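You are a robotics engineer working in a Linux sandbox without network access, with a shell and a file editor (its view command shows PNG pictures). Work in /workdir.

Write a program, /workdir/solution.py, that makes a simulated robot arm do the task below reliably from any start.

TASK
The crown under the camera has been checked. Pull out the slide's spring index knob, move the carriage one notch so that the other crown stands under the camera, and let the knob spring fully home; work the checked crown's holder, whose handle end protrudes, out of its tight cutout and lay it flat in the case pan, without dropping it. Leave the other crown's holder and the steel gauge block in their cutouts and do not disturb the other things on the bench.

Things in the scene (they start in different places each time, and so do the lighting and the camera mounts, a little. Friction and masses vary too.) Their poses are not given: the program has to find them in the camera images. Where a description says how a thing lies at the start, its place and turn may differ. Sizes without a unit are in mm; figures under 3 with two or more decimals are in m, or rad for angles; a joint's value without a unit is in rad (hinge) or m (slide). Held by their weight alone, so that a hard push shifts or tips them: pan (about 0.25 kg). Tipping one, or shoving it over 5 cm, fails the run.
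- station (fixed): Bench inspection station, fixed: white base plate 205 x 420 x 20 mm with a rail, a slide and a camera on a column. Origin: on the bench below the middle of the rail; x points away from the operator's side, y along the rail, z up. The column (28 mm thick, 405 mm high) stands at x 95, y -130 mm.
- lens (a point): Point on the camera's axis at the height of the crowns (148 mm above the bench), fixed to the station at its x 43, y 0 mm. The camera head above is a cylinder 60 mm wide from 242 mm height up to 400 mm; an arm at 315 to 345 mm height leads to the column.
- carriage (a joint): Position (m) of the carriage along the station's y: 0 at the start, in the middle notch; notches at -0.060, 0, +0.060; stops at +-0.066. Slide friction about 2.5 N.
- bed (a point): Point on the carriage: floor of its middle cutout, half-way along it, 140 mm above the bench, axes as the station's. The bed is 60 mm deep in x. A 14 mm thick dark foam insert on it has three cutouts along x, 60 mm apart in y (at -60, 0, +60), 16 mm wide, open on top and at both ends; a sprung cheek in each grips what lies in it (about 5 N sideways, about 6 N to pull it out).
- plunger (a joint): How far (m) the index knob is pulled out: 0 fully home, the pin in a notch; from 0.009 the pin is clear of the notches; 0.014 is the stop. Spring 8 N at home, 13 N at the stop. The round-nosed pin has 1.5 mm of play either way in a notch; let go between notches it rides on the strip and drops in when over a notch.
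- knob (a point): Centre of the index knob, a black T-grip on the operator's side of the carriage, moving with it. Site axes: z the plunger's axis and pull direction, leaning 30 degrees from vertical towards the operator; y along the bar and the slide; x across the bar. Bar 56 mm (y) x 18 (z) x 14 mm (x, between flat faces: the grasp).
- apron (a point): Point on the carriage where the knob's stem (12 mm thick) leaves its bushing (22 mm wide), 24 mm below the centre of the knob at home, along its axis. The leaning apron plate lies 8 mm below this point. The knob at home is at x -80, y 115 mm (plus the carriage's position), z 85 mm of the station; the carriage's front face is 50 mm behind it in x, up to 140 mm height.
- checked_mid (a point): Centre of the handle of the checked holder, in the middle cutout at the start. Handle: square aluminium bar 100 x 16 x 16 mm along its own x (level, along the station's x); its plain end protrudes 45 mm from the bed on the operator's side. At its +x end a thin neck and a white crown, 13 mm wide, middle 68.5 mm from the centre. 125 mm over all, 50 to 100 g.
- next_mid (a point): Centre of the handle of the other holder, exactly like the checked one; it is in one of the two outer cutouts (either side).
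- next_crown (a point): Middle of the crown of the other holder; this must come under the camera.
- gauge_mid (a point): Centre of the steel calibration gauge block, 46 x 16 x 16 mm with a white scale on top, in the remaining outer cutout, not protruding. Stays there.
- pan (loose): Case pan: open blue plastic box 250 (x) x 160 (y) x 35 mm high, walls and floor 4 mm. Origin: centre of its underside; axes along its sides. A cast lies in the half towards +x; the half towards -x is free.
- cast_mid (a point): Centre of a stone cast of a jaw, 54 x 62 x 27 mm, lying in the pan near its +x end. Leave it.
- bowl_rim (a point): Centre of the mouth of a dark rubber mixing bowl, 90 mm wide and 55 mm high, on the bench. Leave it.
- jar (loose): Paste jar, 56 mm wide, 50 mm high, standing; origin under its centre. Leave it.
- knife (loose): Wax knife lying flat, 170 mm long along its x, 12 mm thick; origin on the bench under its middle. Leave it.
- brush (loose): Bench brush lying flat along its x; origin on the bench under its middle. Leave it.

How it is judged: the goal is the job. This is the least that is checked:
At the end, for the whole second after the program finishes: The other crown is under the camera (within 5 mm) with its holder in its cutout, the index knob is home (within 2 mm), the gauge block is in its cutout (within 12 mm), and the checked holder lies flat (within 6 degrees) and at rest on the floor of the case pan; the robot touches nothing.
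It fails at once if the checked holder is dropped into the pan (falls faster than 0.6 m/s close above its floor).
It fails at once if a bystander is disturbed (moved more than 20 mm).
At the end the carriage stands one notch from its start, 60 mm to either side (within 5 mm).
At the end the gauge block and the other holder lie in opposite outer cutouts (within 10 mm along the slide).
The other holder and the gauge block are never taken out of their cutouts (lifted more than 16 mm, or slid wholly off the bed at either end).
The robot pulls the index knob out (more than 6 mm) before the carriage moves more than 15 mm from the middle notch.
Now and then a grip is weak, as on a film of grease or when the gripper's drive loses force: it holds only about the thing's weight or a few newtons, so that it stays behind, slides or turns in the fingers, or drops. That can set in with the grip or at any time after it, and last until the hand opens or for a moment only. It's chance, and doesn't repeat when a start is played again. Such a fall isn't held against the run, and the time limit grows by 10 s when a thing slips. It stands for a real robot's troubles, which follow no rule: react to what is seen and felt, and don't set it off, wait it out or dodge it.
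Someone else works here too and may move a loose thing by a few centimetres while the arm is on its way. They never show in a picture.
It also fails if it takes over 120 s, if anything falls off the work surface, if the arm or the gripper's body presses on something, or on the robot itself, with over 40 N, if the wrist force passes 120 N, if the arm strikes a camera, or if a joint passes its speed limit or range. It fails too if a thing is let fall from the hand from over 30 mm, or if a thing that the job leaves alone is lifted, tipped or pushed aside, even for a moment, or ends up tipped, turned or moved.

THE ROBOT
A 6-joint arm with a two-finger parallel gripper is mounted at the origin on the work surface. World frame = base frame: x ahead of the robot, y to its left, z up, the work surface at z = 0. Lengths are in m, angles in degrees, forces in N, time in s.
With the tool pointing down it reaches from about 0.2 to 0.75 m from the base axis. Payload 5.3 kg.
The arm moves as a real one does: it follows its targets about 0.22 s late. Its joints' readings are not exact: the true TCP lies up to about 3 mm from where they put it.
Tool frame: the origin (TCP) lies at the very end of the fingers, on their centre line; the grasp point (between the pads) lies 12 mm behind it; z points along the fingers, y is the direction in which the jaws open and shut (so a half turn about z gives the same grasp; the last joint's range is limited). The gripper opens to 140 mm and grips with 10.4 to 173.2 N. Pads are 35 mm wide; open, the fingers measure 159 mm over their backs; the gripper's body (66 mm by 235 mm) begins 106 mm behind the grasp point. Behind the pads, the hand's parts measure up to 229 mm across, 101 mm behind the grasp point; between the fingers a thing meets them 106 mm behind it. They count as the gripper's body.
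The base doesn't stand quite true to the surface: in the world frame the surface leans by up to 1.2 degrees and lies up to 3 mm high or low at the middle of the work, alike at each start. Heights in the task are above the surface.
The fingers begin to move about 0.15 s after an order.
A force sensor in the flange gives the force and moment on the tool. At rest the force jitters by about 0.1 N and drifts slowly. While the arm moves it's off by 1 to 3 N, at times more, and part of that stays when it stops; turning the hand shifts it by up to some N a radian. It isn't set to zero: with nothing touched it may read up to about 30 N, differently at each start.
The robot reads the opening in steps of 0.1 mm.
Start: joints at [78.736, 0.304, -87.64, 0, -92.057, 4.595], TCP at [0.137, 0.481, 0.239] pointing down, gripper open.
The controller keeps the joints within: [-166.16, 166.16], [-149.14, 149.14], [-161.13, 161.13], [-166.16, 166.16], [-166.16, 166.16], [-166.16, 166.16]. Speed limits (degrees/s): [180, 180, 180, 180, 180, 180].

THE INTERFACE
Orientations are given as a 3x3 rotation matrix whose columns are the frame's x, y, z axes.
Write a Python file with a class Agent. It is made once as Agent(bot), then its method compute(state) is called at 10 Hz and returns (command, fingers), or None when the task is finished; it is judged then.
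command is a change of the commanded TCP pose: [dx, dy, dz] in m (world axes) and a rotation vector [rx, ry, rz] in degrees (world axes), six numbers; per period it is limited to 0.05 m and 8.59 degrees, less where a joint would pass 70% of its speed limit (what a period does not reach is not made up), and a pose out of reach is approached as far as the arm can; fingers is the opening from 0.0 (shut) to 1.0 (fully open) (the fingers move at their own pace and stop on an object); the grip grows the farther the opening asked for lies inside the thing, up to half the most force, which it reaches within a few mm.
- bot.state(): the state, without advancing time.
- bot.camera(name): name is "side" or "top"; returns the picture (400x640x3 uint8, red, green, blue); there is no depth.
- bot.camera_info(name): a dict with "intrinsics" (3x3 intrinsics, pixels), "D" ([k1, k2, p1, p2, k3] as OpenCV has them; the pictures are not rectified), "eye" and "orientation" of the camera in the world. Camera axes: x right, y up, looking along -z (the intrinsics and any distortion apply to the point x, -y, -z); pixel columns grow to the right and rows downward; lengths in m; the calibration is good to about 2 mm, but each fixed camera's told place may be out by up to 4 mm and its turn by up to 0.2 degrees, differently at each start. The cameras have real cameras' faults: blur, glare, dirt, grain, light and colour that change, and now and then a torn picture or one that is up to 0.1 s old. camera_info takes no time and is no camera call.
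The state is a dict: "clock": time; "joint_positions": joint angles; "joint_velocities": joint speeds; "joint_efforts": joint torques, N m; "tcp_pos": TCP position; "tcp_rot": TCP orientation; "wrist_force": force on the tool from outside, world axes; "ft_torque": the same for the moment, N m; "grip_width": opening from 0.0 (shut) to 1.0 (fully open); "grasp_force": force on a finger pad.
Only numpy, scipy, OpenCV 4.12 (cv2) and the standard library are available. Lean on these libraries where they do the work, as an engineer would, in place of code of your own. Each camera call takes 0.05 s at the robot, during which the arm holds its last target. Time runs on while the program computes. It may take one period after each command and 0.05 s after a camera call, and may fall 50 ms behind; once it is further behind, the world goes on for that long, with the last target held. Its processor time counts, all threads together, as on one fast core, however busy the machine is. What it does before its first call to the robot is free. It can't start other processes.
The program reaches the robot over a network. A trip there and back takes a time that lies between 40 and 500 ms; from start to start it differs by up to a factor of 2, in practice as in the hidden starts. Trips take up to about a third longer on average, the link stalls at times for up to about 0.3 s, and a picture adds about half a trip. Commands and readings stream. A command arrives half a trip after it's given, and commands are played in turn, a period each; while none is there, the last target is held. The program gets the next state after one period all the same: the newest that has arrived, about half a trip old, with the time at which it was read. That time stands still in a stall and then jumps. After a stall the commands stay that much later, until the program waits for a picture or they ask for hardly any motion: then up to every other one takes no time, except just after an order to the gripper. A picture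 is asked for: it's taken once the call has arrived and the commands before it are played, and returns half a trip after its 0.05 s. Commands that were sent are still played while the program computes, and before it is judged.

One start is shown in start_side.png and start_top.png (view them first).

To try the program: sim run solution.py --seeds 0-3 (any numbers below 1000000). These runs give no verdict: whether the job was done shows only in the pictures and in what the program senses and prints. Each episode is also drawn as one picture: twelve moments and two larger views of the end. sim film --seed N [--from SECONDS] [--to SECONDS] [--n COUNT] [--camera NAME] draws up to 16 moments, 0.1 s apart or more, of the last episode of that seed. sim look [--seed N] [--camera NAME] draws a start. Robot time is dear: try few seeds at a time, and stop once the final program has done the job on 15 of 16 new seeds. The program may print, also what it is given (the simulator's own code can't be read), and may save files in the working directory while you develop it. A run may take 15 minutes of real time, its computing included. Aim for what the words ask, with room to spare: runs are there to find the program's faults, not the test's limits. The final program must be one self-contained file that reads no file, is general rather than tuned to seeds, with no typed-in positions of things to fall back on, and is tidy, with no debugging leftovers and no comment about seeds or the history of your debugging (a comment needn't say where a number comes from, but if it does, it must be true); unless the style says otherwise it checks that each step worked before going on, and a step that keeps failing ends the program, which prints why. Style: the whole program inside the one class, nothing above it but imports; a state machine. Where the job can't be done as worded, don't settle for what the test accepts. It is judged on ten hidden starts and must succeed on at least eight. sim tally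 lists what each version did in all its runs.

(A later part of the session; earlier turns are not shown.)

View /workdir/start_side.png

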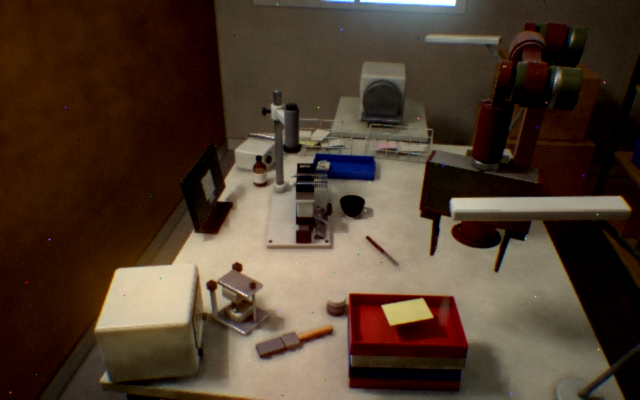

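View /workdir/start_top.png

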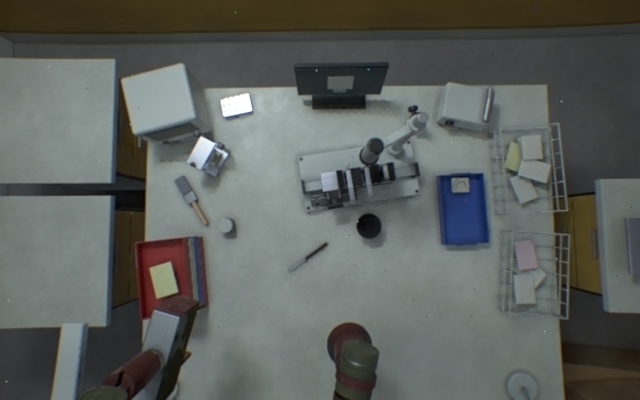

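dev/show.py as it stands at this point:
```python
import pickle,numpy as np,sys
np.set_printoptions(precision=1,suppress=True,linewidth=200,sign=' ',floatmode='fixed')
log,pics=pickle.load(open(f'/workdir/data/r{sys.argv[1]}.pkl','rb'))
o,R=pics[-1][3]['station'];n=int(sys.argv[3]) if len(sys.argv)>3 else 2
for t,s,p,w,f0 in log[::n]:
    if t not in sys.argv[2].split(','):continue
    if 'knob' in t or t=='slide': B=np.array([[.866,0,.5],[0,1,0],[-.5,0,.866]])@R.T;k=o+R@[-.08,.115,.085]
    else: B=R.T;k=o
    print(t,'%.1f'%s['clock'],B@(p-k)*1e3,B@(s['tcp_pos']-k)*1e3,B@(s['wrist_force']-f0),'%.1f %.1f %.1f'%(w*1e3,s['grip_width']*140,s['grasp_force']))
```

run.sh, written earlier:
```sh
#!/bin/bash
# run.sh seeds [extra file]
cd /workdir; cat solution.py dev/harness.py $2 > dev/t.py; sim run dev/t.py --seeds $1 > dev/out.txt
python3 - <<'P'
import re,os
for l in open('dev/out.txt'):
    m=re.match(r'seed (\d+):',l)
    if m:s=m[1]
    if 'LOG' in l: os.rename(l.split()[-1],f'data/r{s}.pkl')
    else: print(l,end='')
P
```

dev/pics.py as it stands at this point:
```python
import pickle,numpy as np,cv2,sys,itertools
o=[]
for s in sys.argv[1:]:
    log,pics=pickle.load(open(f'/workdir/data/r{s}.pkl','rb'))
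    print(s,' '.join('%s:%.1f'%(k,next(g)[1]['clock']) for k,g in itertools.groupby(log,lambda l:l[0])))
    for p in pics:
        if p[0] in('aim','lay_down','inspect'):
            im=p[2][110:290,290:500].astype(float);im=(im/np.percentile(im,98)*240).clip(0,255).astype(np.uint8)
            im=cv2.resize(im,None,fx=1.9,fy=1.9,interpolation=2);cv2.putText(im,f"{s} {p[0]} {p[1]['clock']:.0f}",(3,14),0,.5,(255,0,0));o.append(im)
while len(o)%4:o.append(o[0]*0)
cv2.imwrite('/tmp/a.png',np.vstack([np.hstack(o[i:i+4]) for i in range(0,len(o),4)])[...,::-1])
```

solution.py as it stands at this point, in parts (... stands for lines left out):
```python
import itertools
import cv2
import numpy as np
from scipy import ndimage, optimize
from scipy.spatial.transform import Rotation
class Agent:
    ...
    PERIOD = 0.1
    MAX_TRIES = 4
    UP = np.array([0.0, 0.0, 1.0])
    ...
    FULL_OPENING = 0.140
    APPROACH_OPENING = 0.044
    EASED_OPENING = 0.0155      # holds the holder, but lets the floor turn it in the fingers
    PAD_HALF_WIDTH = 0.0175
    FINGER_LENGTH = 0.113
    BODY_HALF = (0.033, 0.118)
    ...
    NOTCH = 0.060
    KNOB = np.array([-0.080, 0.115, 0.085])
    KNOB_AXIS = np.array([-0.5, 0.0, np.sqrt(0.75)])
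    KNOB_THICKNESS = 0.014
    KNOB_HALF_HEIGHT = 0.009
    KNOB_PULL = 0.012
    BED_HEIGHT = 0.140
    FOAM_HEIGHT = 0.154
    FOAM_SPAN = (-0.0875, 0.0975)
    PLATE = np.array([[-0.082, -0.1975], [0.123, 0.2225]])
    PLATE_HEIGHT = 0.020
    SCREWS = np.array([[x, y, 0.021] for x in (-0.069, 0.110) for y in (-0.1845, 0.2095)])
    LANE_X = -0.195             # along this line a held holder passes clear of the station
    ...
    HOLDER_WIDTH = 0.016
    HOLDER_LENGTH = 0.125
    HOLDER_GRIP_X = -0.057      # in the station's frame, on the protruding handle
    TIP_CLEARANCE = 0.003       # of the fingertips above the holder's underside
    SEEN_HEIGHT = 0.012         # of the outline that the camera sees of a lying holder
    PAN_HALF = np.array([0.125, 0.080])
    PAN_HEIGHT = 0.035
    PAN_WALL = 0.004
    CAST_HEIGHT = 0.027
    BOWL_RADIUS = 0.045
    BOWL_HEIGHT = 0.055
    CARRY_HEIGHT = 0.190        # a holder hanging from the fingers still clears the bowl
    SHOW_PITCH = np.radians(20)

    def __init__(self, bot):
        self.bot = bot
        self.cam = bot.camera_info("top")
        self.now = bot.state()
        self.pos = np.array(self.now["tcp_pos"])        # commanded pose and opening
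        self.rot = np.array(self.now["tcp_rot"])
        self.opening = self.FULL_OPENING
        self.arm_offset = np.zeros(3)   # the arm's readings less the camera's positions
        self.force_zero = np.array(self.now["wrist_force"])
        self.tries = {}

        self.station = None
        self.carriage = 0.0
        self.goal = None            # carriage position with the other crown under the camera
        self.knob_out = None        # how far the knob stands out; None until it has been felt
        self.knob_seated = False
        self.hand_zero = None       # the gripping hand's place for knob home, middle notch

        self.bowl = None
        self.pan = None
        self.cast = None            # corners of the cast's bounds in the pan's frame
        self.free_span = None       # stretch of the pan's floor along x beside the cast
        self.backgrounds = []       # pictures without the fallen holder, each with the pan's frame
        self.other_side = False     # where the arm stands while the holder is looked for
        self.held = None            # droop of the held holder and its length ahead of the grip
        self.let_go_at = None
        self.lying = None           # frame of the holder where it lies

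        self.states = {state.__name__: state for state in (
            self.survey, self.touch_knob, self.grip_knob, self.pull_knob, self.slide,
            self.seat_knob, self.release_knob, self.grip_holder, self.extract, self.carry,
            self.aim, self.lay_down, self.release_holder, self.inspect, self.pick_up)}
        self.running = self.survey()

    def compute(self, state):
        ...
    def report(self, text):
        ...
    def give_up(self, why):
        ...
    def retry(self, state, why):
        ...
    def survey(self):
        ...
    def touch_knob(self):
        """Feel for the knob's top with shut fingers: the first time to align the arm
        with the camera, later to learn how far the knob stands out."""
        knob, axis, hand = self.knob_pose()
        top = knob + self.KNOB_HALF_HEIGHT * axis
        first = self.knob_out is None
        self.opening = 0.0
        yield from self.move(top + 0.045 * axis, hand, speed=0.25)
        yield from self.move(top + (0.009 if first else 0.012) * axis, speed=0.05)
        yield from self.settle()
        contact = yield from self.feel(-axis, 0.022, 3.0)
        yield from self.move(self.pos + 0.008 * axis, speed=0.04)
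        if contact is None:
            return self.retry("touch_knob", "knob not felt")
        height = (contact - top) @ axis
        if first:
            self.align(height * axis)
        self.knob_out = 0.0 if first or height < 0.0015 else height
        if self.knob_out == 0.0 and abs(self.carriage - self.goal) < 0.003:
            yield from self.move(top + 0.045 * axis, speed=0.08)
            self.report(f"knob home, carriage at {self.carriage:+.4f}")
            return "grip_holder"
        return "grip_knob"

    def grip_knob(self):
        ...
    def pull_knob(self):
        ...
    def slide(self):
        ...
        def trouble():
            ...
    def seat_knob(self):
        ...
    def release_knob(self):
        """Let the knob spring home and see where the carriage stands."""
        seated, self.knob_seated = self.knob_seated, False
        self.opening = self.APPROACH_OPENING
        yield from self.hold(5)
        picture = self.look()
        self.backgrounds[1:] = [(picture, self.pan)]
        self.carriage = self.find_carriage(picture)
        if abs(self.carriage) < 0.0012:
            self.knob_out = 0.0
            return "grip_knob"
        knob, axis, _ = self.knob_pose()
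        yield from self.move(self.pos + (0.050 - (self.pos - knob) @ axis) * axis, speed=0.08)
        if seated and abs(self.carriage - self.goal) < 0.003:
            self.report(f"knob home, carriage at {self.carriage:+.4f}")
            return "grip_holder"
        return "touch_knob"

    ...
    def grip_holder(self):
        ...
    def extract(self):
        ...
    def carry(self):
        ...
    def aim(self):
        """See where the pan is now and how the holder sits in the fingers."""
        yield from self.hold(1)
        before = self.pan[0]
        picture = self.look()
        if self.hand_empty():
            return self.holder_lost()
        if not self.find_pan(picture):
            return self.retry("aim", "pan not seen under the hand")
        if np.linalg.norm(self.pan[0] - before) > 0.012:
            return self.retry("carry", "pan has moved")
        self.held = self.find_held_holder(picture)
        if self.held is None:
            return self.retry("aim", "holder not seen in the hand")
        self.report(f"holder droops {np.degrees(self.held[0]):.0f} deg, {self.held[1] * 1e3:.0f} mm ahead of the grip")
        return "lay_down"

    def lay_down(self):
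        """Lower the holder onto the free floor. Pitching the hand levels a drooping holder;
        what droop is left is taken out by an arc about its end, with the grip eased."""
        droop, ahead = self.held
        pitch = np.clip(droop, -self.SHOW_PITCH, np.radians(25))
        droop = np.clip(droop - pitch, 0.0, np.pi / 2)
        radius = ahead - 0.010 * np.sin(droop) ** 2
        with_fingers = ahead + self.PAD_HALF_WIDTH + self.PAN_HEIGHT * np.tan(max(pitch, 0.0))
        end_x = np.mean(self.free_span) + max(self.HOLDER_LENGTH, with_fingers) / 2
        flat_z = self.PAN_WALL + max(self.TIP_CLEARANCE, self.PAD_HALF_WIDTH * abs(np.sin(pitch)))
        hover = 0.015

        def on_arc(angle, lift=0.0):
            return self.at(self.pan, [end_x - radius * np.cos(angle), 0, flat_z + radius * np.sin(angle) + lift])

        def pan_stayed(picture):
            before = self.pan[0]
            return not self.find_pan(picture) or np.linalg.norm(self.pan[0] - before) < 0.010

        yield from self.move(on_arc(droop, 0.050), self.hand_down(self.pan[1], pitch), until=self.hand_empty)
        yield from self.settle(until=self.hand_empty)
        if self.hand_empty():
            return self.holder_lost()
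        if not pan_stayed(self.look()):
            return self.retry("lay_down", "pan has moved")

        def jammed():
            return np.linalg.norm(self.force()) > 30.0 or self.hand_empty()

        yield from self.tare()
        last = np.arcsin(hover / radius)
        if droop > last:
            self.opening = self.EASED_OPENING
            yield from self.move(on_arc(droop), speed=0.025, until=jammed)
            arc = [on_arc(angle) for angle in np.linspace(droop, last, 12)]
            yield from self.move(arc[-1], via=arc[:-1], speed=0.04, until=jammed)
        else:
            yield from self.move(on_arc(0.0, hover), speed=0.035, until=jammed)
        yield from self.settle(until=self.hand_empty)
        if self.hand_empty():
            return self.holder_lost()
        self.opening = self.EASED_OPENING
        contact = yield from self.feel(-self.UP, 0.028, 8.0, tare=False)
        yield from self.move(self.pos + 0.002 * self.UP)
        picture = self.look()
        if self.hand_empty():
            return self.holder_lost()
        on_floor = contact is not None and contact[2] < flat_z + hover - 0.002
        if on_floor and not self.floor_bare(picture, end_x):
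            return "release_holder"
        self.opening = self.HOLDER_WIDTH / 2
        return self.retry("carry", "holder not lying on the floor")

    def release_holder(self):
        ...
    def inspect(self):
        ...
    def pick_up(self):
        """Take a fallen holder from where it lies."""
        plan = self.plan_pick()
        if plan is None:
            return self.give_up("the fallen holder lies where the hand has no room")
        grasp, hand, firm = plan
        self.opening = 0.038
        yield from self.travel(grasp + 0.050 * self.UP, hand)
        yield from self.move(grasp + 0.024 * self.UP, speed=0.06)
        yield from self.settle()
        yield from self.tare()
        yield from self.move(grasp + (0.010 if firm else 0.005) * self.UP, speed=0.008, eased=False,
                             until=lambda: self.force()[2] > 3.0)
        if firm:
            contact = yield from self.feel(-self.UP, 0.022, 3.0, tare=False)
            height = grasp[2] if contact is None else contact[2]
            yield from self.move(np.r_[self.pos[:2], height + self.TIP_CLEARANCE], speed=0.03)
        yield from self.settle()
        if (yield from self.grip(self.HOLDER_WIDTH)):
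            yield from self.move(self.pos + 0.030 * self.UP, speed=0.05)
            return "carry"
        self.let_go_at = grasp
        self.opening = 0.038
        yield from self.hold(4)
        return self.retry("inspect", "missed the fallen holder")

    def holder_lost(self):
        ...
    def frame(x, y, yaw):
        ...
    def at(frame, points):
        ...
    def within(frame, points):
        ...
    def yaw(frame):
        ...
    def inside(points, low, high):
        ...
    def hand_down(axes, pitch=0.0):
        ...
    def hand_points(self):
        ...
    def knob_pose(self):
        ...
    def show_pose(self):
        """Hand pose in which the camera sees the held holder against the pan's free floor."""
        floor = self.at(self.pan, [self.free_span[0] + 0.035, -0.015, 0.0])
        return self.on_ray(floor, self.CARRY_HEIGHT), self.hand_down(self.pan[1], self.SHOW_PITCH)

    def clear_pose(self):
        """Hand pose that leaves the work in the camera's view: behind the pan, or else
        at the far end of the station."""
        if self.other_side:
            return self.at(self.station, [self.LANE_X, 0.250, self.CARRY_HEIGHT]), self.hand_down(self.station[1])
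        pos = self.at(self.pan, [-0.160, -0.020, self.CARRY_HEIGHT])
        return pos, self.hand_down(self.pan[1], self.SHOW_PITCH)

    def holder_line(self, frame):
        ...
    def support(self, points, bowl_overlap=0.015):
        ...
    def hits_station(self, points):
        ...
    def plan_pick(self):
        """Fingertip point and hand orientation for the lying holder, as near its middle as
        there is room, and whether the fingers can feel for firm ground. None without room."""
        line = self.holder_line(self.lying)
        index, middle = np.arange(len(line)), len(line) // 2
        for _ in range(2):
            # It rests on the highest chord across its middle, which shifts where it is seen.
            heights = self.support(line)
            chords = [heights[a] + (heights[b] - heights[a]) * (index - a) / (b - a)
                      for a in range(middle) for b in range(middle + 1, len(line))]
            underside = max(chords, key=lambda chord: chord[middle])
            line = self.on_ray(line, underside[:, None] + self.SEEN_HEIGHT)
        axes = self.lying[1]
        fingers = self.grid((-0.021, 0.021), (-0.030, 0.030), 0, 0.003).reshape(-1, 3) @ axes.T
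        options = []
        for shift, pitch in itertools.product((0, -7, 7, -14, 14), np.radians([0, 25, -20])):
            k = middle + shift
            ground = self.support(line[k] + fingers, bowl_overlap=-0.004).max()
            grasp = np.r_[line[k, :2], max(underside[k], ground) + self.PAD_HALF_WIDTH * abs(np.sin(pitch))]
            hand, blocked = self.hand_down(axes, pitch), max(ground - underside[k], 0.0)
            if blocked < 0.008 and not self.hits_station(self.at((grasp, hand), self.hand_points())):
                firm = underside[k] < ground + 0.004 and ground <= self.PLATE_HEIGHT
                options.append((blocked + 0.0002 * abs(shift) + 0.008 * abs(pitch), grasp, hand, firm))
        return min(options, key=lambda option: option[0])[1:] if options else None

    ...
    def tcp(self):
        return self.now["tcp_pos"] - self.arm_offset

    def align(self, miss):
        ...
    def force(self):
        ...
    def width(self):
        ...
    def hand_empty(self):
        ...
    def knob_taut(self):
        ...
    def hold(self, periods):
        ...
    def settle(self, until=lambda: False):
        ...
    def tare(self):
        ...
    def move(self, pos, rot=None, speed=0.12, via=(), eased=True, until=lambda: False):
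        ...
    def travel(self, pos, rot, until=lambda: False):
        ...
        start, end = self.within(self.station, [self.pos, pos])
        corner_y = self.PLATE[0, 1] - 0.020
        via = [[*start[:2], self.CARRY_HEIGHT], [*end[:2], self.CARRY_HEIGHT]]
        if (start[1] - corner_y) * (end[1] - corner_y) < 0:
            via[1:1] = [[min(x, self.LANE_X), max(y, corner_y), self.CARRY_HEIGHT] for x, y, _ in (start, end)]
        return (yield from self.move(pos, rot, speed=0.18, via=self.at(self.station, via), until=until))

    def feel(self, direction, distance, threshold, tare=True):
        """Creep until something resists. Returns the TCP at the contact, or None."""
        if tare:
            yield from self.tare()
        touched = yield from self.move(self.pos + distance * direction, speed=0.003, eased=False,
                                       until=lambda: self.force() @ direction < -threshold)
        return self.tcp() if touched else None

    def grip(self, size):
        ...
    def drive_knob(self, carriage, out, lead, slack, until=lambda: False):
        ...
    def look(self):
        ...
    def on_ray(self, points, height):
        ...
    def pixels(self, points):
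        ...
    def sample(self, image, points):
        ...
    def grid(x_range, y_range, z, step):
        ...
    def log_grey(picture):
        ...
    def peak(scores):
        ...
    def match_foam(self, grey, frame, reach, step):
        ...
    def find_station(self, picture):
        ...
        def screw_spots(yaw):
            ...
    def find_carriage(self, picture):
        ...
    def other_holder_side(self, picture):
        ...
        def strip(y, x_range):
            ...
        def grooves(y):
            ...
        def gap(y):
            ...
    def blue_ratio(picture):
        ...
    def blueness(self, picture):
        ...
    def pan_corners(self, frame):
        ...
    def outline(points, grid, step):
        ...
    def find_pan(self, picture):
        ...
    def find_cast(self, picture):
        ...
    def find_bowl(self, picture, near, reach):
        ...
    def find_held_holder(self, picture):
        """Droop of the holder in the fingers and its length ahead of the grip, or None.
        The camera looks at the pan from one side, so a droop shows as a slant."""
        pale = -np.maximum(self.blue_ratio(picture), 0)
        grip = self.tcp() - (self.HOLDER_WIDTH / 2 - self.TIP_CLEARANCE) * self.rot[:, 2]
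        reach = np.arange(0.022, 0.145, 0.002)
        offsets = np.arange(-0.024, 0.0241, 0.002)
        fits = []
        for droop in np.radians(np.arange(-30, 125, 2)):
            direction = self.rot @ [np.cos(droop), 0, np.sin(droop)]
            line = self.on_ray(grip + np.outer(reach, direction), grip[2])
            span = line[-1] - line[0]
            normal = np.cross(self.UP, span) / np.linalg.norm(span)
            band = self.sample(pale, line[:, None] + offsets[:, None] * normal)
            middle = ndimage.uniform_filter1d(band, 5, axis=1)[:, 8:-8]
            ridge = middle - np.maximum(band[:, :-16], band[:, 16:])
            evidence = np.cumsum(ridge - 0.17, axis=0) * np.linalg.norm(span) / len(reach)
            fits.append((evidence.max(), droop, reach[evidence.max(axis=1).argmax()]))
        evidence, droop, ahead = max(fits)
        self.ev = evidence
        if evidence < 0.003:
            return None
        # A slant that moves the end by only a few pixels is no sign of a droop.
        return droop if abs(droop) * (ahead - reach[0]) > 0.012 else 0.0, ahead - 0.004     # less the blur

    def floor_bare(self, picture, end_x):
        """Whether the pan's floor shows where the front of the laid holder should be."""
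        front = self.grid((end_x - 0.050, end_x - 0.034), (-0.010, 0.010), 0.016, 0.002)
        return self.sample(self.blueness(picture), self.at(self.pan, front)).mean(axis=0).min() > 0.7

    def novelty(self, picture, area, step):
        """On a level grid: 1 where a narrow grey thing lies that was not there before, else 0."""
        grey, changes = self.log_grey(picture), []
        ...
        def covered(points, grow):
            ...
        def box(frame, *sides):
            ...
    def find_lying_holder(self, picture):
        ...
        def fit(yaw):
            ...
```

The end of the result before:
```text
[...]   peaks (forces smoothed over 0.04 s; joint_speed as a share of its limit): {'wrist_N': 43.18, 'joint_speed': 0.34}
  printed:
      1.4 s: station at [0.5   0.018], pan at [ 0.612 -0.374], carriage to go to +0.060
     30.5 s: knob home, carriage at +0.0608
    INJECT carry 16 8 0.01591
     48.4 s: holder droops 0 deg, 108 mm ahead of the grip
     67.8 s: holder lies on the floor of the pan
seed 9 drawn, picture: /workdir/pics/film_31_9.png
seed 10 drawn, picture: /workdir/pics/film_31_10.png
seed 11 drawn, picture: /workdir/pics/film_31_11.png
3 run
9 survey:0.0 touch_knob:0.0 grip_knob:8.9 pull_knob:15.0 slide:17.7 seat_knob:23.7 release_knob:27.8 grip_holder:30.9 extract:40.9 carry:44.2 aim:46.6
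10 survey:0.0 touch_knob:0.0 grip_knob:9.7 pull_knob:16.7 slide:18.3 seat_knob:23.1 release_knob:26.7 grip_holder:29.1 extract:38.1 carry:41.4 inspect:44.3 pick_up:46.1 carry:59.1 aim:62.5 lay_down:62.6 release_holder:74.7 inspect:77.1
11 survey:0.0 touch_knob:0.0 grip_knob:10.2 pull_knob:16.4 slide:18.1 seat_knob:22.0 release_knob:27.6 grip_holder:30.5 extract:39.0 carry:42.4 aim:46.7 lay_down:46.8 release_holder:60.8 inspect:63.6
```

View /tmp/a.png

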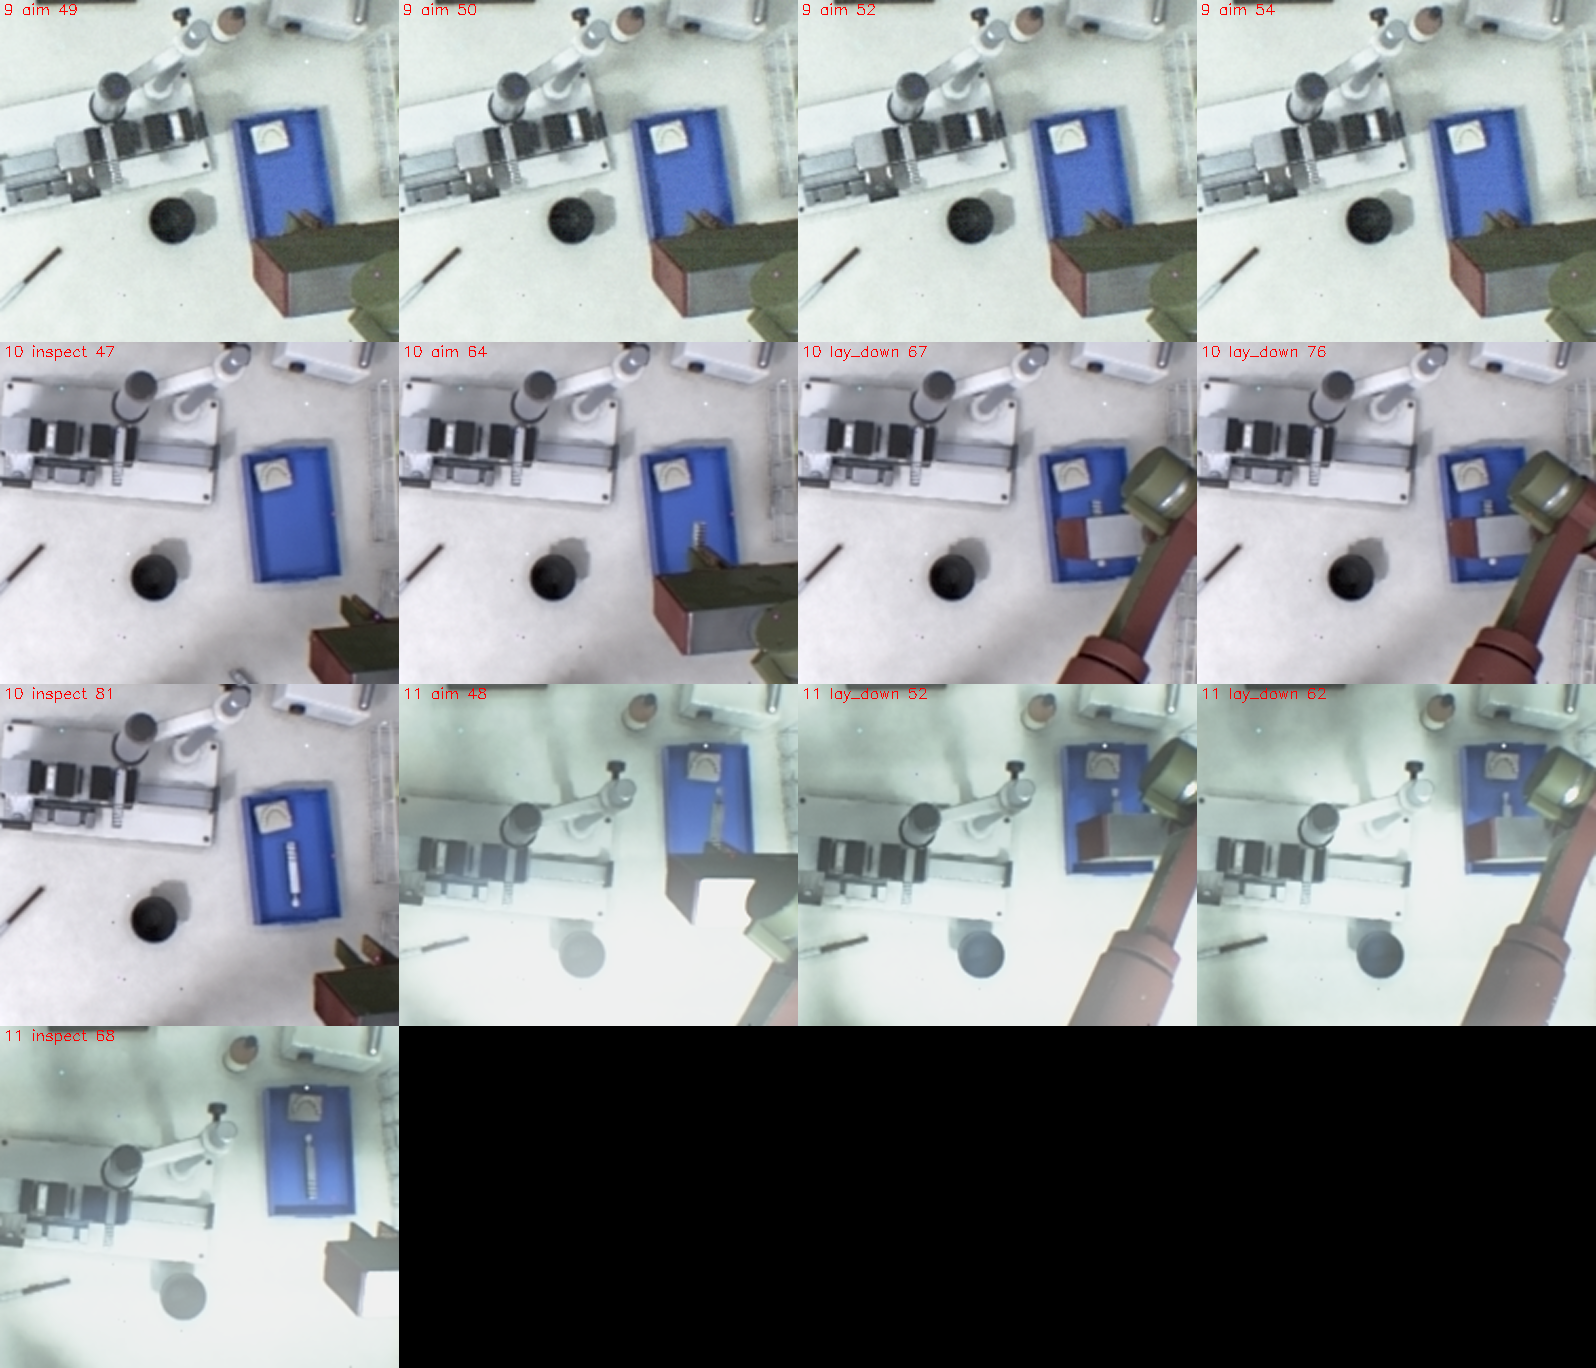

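```bash
cd /workdir; python3 dev/show.py 9 carry,aim 1 | tail -16; python3 dev/show.py 9 touch_knob,grip_knob 1 | awk 'NR>75&&NR<92'; python3 dev/show.py 9 extract,grip_holder 2 | tail -30
```

View /workdir/pics/film_31_9.png

```text
carry 45.5 [-198.1 -272.4  190.0] [-202.0 -181.7  192.2] [-0.0 -0.0 -0.3] 8.0 15.5 86.5
carry 45.6 [-198.1 -272.4  190.0] [-203.3 -202.6  190.7] [-0.9  0.6 -2.1] 8.0 15.5 86.5
carry 45.6 [-198.1 -272.4  190.0] [-203.4 -217.3  190.7] [-0.1 -0.2 -0.7] 15.9 15.5 86.5
carry 45.8 [-198.1 -272.4  190.0] [-203.6 -245.2  190.9] [-0.3 -1.5 -1.7] 15.9 15.5 86.5
carry 45.9 [-198.1 -272.4  190.0] [-203.8 -255.9  191.0] [-0.6 -0.9 -1.1] 15.9 15.5 86.5
carry 46.0 [-198.1 -272.4  190.0] [-203.0 -264.8  191.6] [-0.3 -1.7 -1.6] 15.9 15.5 86.5
carry 46.1 [-198.1 -272.4  190.0] [-201.8 -270.3  192.3] [-0.7 -0.3 -1.2] 15.9 15.5 86.5
carry 46.2 [-198.1 -272.4  190.0] [-201.1 -272.3  192.6] [-0.4 -0.2 -1.1] 15.9 15.5 86.5
carry 46.3 [-198.1 -272.4  190.0] [-200.4 -273.7  192.6] [-0.2  0.8 -1.2] 15.9 15.7 52.0
carry 46.4 [-198.1 -272.4  190.0] [-200.1 -274.3  192.6] [-0.2  0.3 -1.3] 15.9 16.0 1.9
carry 46.5 [-198.1 -272.4  190.0] [-199.9 -274.5  192.7] [-0.2  0.1 -1.1] 8.0 16.0 1.9
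carry 46.5 [-198.1 -272.4  190.0] [-199.9 -274.7  192.7] [-0.2 -0.0 -0.9] 8.0 16.0 1.9
aim 46.6 [-198.1 -272.4  190.0] [-199.8 -274.8  192.7] [-0.0  0.3 -0.8] 8.0 16.0 1.9
aim 46.8 [-198.1 -272.4  190.0] [-199.8 -274.9  192.8] [-0.3  0.3 -1.5] 8.0 16.0 1.6
aim 48.7 [-198.1 -272.4  190.0] [-199.8 -275.0  192.8] [-0.4 -0.0 -0.8] 8.0 15.0 86.6
aim 50.6 [-198.1 -272.4  190.0] [-199.8 -275.0  192.8] [-0.2  0.1 -0.7] 8.0 15.0 86.6
grip_knob 9.4 [  0.0   0.0  13.7] [  0.3   0.5  11.8] [-8.6  1.9 45.2] 44.0 0.5 22.6
grip_knob 9.4 [ 0.0 -0.0 11.3] [  0.4   0.5  11.9] [-9.7  0.8 26.1] 44.0 0.5 13.0
grip_knob 9.6 [ 0.0  0.0  7.7] [  1.0   0.5  12.7] [ 0.8  0.5 -0.3] 44.0 0.5 0.0
grip_knob 9.6 [ 0.0 -0.0  3.5] [  0.3   0.1  13.3] [-0.2 -0.1  0.3] 44.0 6.9 0.0
grip_knob 9.8 [-0.0 -0.0 -0.9] [-1.3 -0.7 15.2] [-0.1  0.1  0.3] 44.0 41.2 0.0
grip_knob 9.9 [-0.0 -0.0 -5.1] [-1.4 -0.9 16.0] [ 0.0 -0.3 -0.0] 44.0 43.7 0.0
grip_knob 10.0 [-0.0  0.0 -8.6] [-1.3 -1.0 16.3] [ 0.2  0.0  0.1] 44.0 43.9 0.0
grip_knob 10.1 [ -0.0  -0.0 -11.1] [-1.3 -1.0 16.3] [ 0.0  0.2 -0.2] 44.0 44.0 0.0
grip_knob 10.2 [ -0.0  -0.0 -12.0] [-1.6 -0.9 15.8] [-1.6  0.1 -0.1] 44.0 44.0 0.0
grip_knob 10.3 [ -0.0  -0.0 -12.0] [-0.2 -0.1 14.0] [ 0.3  0.2  0.1] 44.0 44.0 0.0
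grip_knob 10.4 [ -0.0  -0.0 -12.0] [  1.6   0.9  10.5] [ 0.0 -0.1 -0.5] 44.0 44.0 0.0
grip_knob 10.5 [ -0.0  -0.0 -12.0] [ 2.8  1.7  6.5] [ 0.1  0.1 -0.1] 44.0 44.0 0.0
grip_knob 10.5 [ -0.0  -0.0 -12.0] [ 3.4  2.3  4.2] [ 0.8 -0.0  0.4] 44.0 44.0 0.0
grip_knob 10.6 [ -0.0  -0.0 -12.0] [ 2.7  2.1 -0.3] [-0.1  0.1 -0.6] 44.0 44.0 0.0
grip_knob 10.8 [ -0.0  -0.0 -12.0] [ 1.1  1.2 -5.7] [-0.4 -0.1  0.3] 44.0 44.0 0.0
grip_knob 10.9 [ -0.0  -0.0 -12.0] [ 0.7  0.8 -7.3] [ 0.4 -0.2  0.0] 44.0 44.0 0.0
grip_holder 38.3 [-57.0 -61.0 143.0] [-58.7 -60.5 145.8] [-0.0 -0.0 -0.1] 16.3 22.5 0.4
grip_holder 38.5 [-57.0 -63.3 143.0] [-58.7 -60.8 145.8] [ 0.2 -2.5 -0.5] 23.5 20.7 1.3
grip_holder 38.7 [-57.0 -63.3 143.0] [-58.7 -60.8 145.8] [-0.4 -2.9 -0.6] 23.5 18.7 1.4
grip_holder 38.9 [-57.0 -63.3 143.0] [-58.7 -60.8 145.9] [ 0.4 -1.9 -0.5] 23.5 17.4 1.1
grip_holder 39.1 [-57.0 -63.3 143.0] [-58.7 -60.7 145.7] [-0.0 -0.4  0.5] 23.5 22.5 0.0
grip_holder 39.3 [-57.0 -63.3 143.0] [-58.9 -60.7 145.0] [ 0.3  0.3 -0.3] 23.5 23.5 0.0
grip_holder 39.5 [-57.0 -63.3 143.0] [-59.2 -61.6 144.9] [ 0.3  0.1 -0.1] 23.5 23.5 0.0
grip_holder 39.7 [-57.0 -63.3 143.0] [-59.5 -62.5 144.9] [-0.0 -0.2  0.2] 23.5 23.5 0.0
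grip_holder 39.9 [-57.0 -63.3 143.0] [-59.6 -62.9 144.9] [-0.2  0.1 -0.2] 23.5 23.5 0.0
grip_holder 40.0 [-57.0 -63.3 143.0] [-59.6 -62.9 144.9] [ 0.1 -0.1 -0.1] 8.0 23.5 0.0
grip_holder 40.3 [-57.0 -63.3 143.0] [-59.4 -63.0 145.1] [ 0.0 -0.1 -0.4] 8.0 23.5 0.0
grip_holder 40.5 [-57.0 -63.3 143.0] [-58.8 -63.1 145.7] [-0.1 -0.0 -0.1] 8.0 23.5 0.0
grip_holder 40.7 [-57.0 -63.3 143.0] [-58.8 -63.8 145.9] [ 2.5 -0.9 -2.5] 8.0 15.5 86.5
extract 40.9 [-57.3 -60.5 143.3] [-58.8 -63.8 145.9] [ 3.0  1.0 -2.8] 8.0 15.5 86.5
extract 41.1 [-59.3 -60.5 145.3] [-58.8 -63.9 145.9] [ 2.7  1.1 -3.1] 8.0 15.5 86.5
extract 41.3 [-64.1 -60.5 146.0] [-58.8 -63.8 145.9] [ 3.1  0.8 -3.0] 8.0 15.5 86.5
extract 41.5 [-70.9 -60.5 146.0] [-58.8 -63.9 145.9] [ 2.7  0.4 -3.0] 8.0 15.5 86.5
extract 41.6 [-78.8 -60.5 146.0] [-58.8 -63.8 145.9] [ 3.0  0.7 -3.1] 8.0 15.5 86.5
extract 41.9 [-87.4 -60.5 146.0] [-59.5 -64.1 147.9] [ 5.3  2.0 -4.4] 8.0 15.5 86.5
extract 42.0 [-95.9 -60.5 146.0] [-63.8 -64.2 149.7] [ 6.7  2.6 -2.4] 8.0 15.5 86.5
extract 42.3 [-103.9  -60.5  146.0] [-73.6 -64.2 150.4] [ 6.9  1.8 -1.0] 8.0 15.5 86.5
extract 42.5 [-110.7  -60.5  146.0] [-80.3 -64.2 150.5] [ 6.5  1.2 -1.2] 8.0 15.5 86.5
extract 42.6 [-115.8  -60.5  146.0] [-86.3 -64.3 150.5] [ 6.3  1.9 -1.1] 8.0 15.5 86.5
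extract 42.9 [-118.6  -60.5  146.0] [-96.2 -64.3 150.6] [ 6.8  0.7 -1.4] 8.0 15.5 86.5
extract 43.1 [-120.8  -60.5  147.0] [-103.9  -64.4  150.6] [ 5.7  1.2 -1.9] 8.0 15.5 86.5
extract 43.3 [-132.9  -60.6  154.0] [-110.5  -64.4  150.2] [ 4.5  0.8  0.3] 8.0 15.5 86.5
extract 43.5 [-151.8  -60.7  165.0] [-117.0  -64.1  149.1] [ 0.7 -2.0 -1.0] 8.0 15.5 86.6
extract 43.6 [-172.2  -60.9  176.8] [-119.8  -64.0  149.0] [ 2.1 -2.7 -1.3] 8.0 15.5 86.6
extract 43.9 [-188.4  -61.0  186.2] [-126.7  -63.6  152.0] [ 1.1 -0.6 -0.5] 8.0 15.5 86.5
extract 44.1 [-195.0  -61.0  190.0] [-141.3  -63.6  160.6] [ 0.7 -0.2 -1.1] 8.0 15.5 86.5
```

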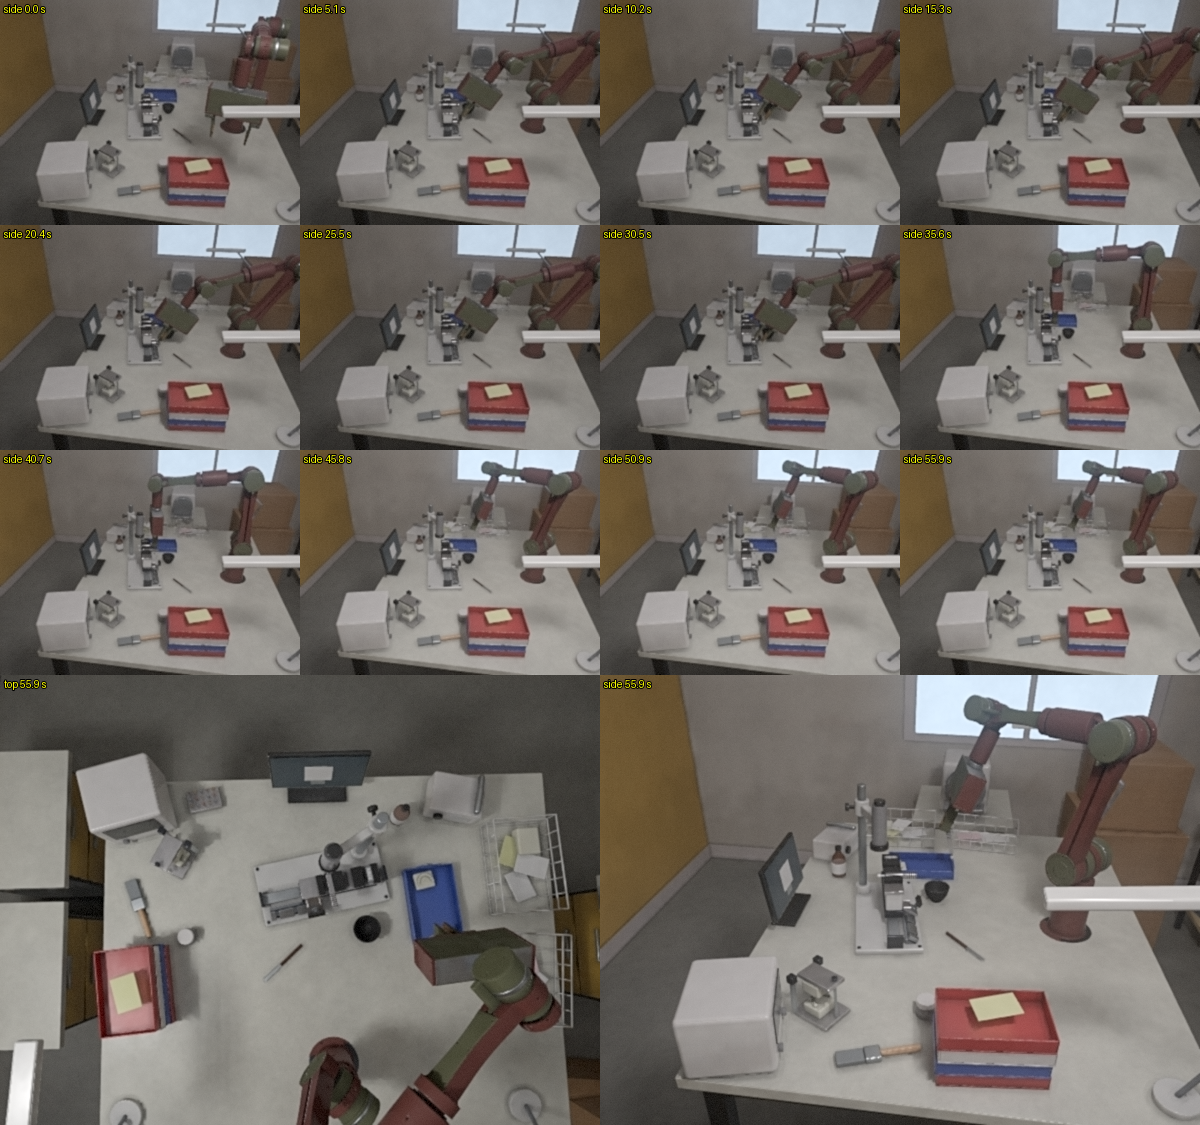

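```bash
cd /workdir; python3 - <<'E'
s=open('solution.py').read()
def R(a,b):
    global s
    assert s.count(a)==1,(s.count(a),a)
    s=s.replace(a,b)
R("    SHOW_PITCH = np.radians(20)\n","""    PITCH_RANGE = np.radians([-20, 30])     # of the hand when it picks up or lays down
    SHOW_PITCH = np.radians([30, 55])       # uncovers the held holder; the second if it swung back
""")
R("        self.let_go_at = None\n","        self.steep_view = False\n        self.let_go_at = None\n")
R('''            return self.retry("aim", "holder not seen in the hand")
''','''            self.steep_view = not self.steep_view
            return self.retry("carry", "holder not seen in the hand")
        self.steep_view = False
''')
R('''        floor = self.at(self.pan, [self.free_span[0] + 0.035, -0.015, 0.0])
        return self.on_ray(floor, self.CARRY_HEIGHT), self.hand_down(self.pan[1], self.SHOW_PITCH)
''','''        x, pitch = (0.090, self.SHOW_PITCH[1]) if self.steep_view else (0.040, self.SHOW_PITCH[0])
        floor = self.at(self.pan, [self.free_span[0] + x, -0.015, 0.0])
        return self.on_ray(floor, self.CARRY_HEIGHT), self.hand_down(self.pan[1], pitch)
''')
R("return pos, self.hand_down(self.pan[1], self.SHOW_PITCH)","return pos, self.hand_down(self.pan[1], np.radians(20))")
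R('''        pitch = np.clip(droop, -self.SHOW_PITCH, np.radians(25))
        droop = np.clip(droop - pitch, 0.0, np.pi / 2)
''','''        if droop - self.PITCH_RANGE[1] < np.radians(100):
            way, pitch = 1, np.clip(droop, *self.PITCH_RANGE)
            droop = max(droop - pitch, 0.0)
        else:   # it has swung past the vertical and is laid down pointing back
            way, pitch = -1, 0.0
            droop = max(np.pi - droop, 0.0)
''')
R("np.mean(self.free_span) + max(self.HOLDER_LENGTH","np.mean(self.free_span) + way * max(self.HOLDER_LENGTH")
R("            return self.at(self.pan, [end_x - radius * np.cos(angle), 0, flat_z + radius * np.sin(angle) + lift])","            x = end_x - way * radius * np.cos(angle)\n            return self.at(self.pan, [x, 0, flat_z + radius * np.sin(angle) + lift])")
R("self.floor_bare(picture, end_x)","self.floor_bare(picture, end_x - way * 0.042)")
R('''    def floor_bare(self, picture, end_x):
        """Whether the pan's floor shows where the front of the laid holder should be."""
        front = self.grid((end_x - 0.050, end_x - 0.034),''','''    def floor_bare(self, picture, x):
        """Whether the pan's floor shows at a place on its centre line where the holder should lie."""
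        front = self.grid((x - 0.008, x + 0.008),''')
R('''        for droop in np.radians(np.arange(-30, 125, 2)):
            direction = self.rot @ [np.cos(droop), 0, np.sin(droop)]
''','''        pitch = np.arcsin(self.rot[2, 0])
        for droop in np.arange(np.radians(-30), pitch + np.radians(135), np.radians(2)):
            direction = self.rot @ [np.cos(droop), 0, np.sin(droop)]
''')
R("(0, -7, 7, -14, 14), np.radians([0, 25, -20])","(0, -7, 7, -14, 14), (0.0, *self.PITCH_RANGE)")
R("abs(self.carriage) < 0.0012","abs(self.carriage) < 0.002")
R("def feel(self, direction, distance, threshold, tare=True):","def feel(self, direction, distance, threshold, speed=0.0025):")
R('''        if tare:
            yield from self.tare()
        touched = yield from self.move(self.pos + distance * direction, speed=0.003,''','''        touched = yield from self.move(self.pos + distance * direction, speed=speed,''')
R('''        contact = yield from self.feel(-axis, 0.022, 3.0)''','''        yield from self.tare()
        contact = yield from self.feel(-axis, 0.022, 2.5, speed=0.002)''')
R("0.028, 8.0, tare=False)","0.028, 8.0, speed=0.0035)")
R("0.022, 3.0, tare=False)","0.022, 3.0)")
R("(0.009 if first else 0.012)","(0.007 if first else 0.012)")
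open('solution.py','w').write(s)
E
python3 - <<'E'
import pickle,numpy as np
for s in range(3,12):
    log,P=pickle.load(open(f'/workdir/data/r{s}.pkl','rb'));d=P[-1][3];R=d['station'][1];o=d['arm_offset']@R*1e3
    print(s,o.round(1),'axis %.1f'%(o@[-.5,0,.866]),[round((l[1]['tcp_pos'][2]-d['arm_offset'][2])*1e3,1) for l in log if l[0]=='release_holder'][:1])
E
cat > dev/p1.py <<'E'
    def plan(s):
        k=int(abs(s.station[0][0])*100) if s.station else 0
        return {56:[('carry',16,8,.01591)],57:[('carry',16,8,.01591)],53:[('carry',24,12,.01591)]}.get(k,[('carry',22,12,.015905)])
E
dev/run.sh 8-10 "dev/inj.py dev/p1.py"; python3 dev/pics.py 8 9 10
```

View /tmp/a.png

```text
3 [3.1 0.6 0.5] axis -1.1 [np.float64(11.8)]
4 [ 4.8 -3.2  0.1] axis -2.3 [np.float64(10.6)]
5 [ 4.2 -0.4  1.1] axis -1.2 [np.float64(5.7)]
6 [ 4.2 -1.3  1. ] axis -1.2 []
7 [2.5 0.2 1.7] axis 0.2 [np.float64(9.8)]
8 [5.1 0.6 2.5] axis -0.4 [np.float64(12.6)]
9 [-1.9 -2.8  2.4] axis 3.0 []
10 [ 3.  -2.1  1.1] axis -0.6 [np.float64(10.4)]
11 [7.5 0.2 2.7] axis -1.4 [np.float64(8.4)]
seed 8: ran (66.61 s, 0.65 s of it while the program computed)
  peaks (forces smoothed over 0.04 s; joint_speed as a share of its limit): {'wrist_N': 27.09, 'joint_speed': 0.29}
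  printed:
      1.5 s: station at [0.534 0.096], pan at [ 0.508 -0.404], carriage to go to +0.060
     30.3 s: knob home, carriage at +0.0596
    INJECT carry 24 12 0.01591
     47.4 s: holder droops 0 deg, 120 mm ahead of the grip
     64.9 s: holder lies on the floor of the pan
seed 9: ran (78.68 s, 0.78 s of it while the program computed)
  peaks (forces smoothed over 0.04 s; joint_speed as a share of its limit): {'wrist_N': 32.86, 'joint_speed': 0.45}
  printed:
      1.6 s: station at [0.57  0.009], pan at [ 0.509 -0.341], carriage to go to -0.060
     31.4 s: knob home, carriage at -0.0610
    INJECT carry 16 8 0.01591
     49.3 s: holder not seen in the hand; going to carry
     53.2 s: holder droops 142 deg, 140 mm ahead of the grip
     76.9 s: holder lies on the floor of the pan
seed 10: ran (64.37 s, 0.68 s of it while the program computed)
  peaks (forces smoothed over 0.04 s; joint_speed as a share of its limit): {'wrist_N': 23.93, 'joint_speed': 0.37}
  printed:
      1.1 s: station at [ 0.62  -0.015], pan at [ 0.51  -0.363], carriage to go to +0.060
     29.9 s: knob home, carriage at +0.0597
    INJECT carry 22 12 0.015905
     46.6 s: holder droops 0 deg, 110 mm ahead of the grip
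     62.7 s: holder lies on the floor of the pan
seed 8 drawn, picture: /workdir/pics/film_34_8.png
seed 9 drawn, picture: /workdir/pics/film_34_9.png
seed 10 drawn, picture: /workdir/pics/film_34_10.png
3 run
8 survey:0.0 touch_knob:0.0 grip_knob:10.4 pull_knob:17.1 slide:18.7 seat_knob:23.7 release_knob:27.5 grip_holder:30.3 extract:38.7 carry:41.9 aim:45.8 lay_down:46.0 release_holder:58.2 inspect:61.0
9 survey:0.0 touch_knob:0.0 grip_knob:8.9 pull_knob:15.2 slide:17.9 seat_knob:23.9 release_knob:28.3 grip_holder:31.4 extract:41.4 carry:44.7 aim:47.4 carry:47.5 aim:51.4 lay_down:51.5 release_holder:69.0 inspect:71.9
10 survey:0.0 touch_knob:0.0 grip_knob:10.5 pull_knob:17.6 slide:19.2 seat_knob:23.9 release_knob:27.4 grip_holder:29.9 extract:38.8 carry:42.1 aim:45.4 lay_down:45.5 release_holder:56.6 inspect:59.0
```

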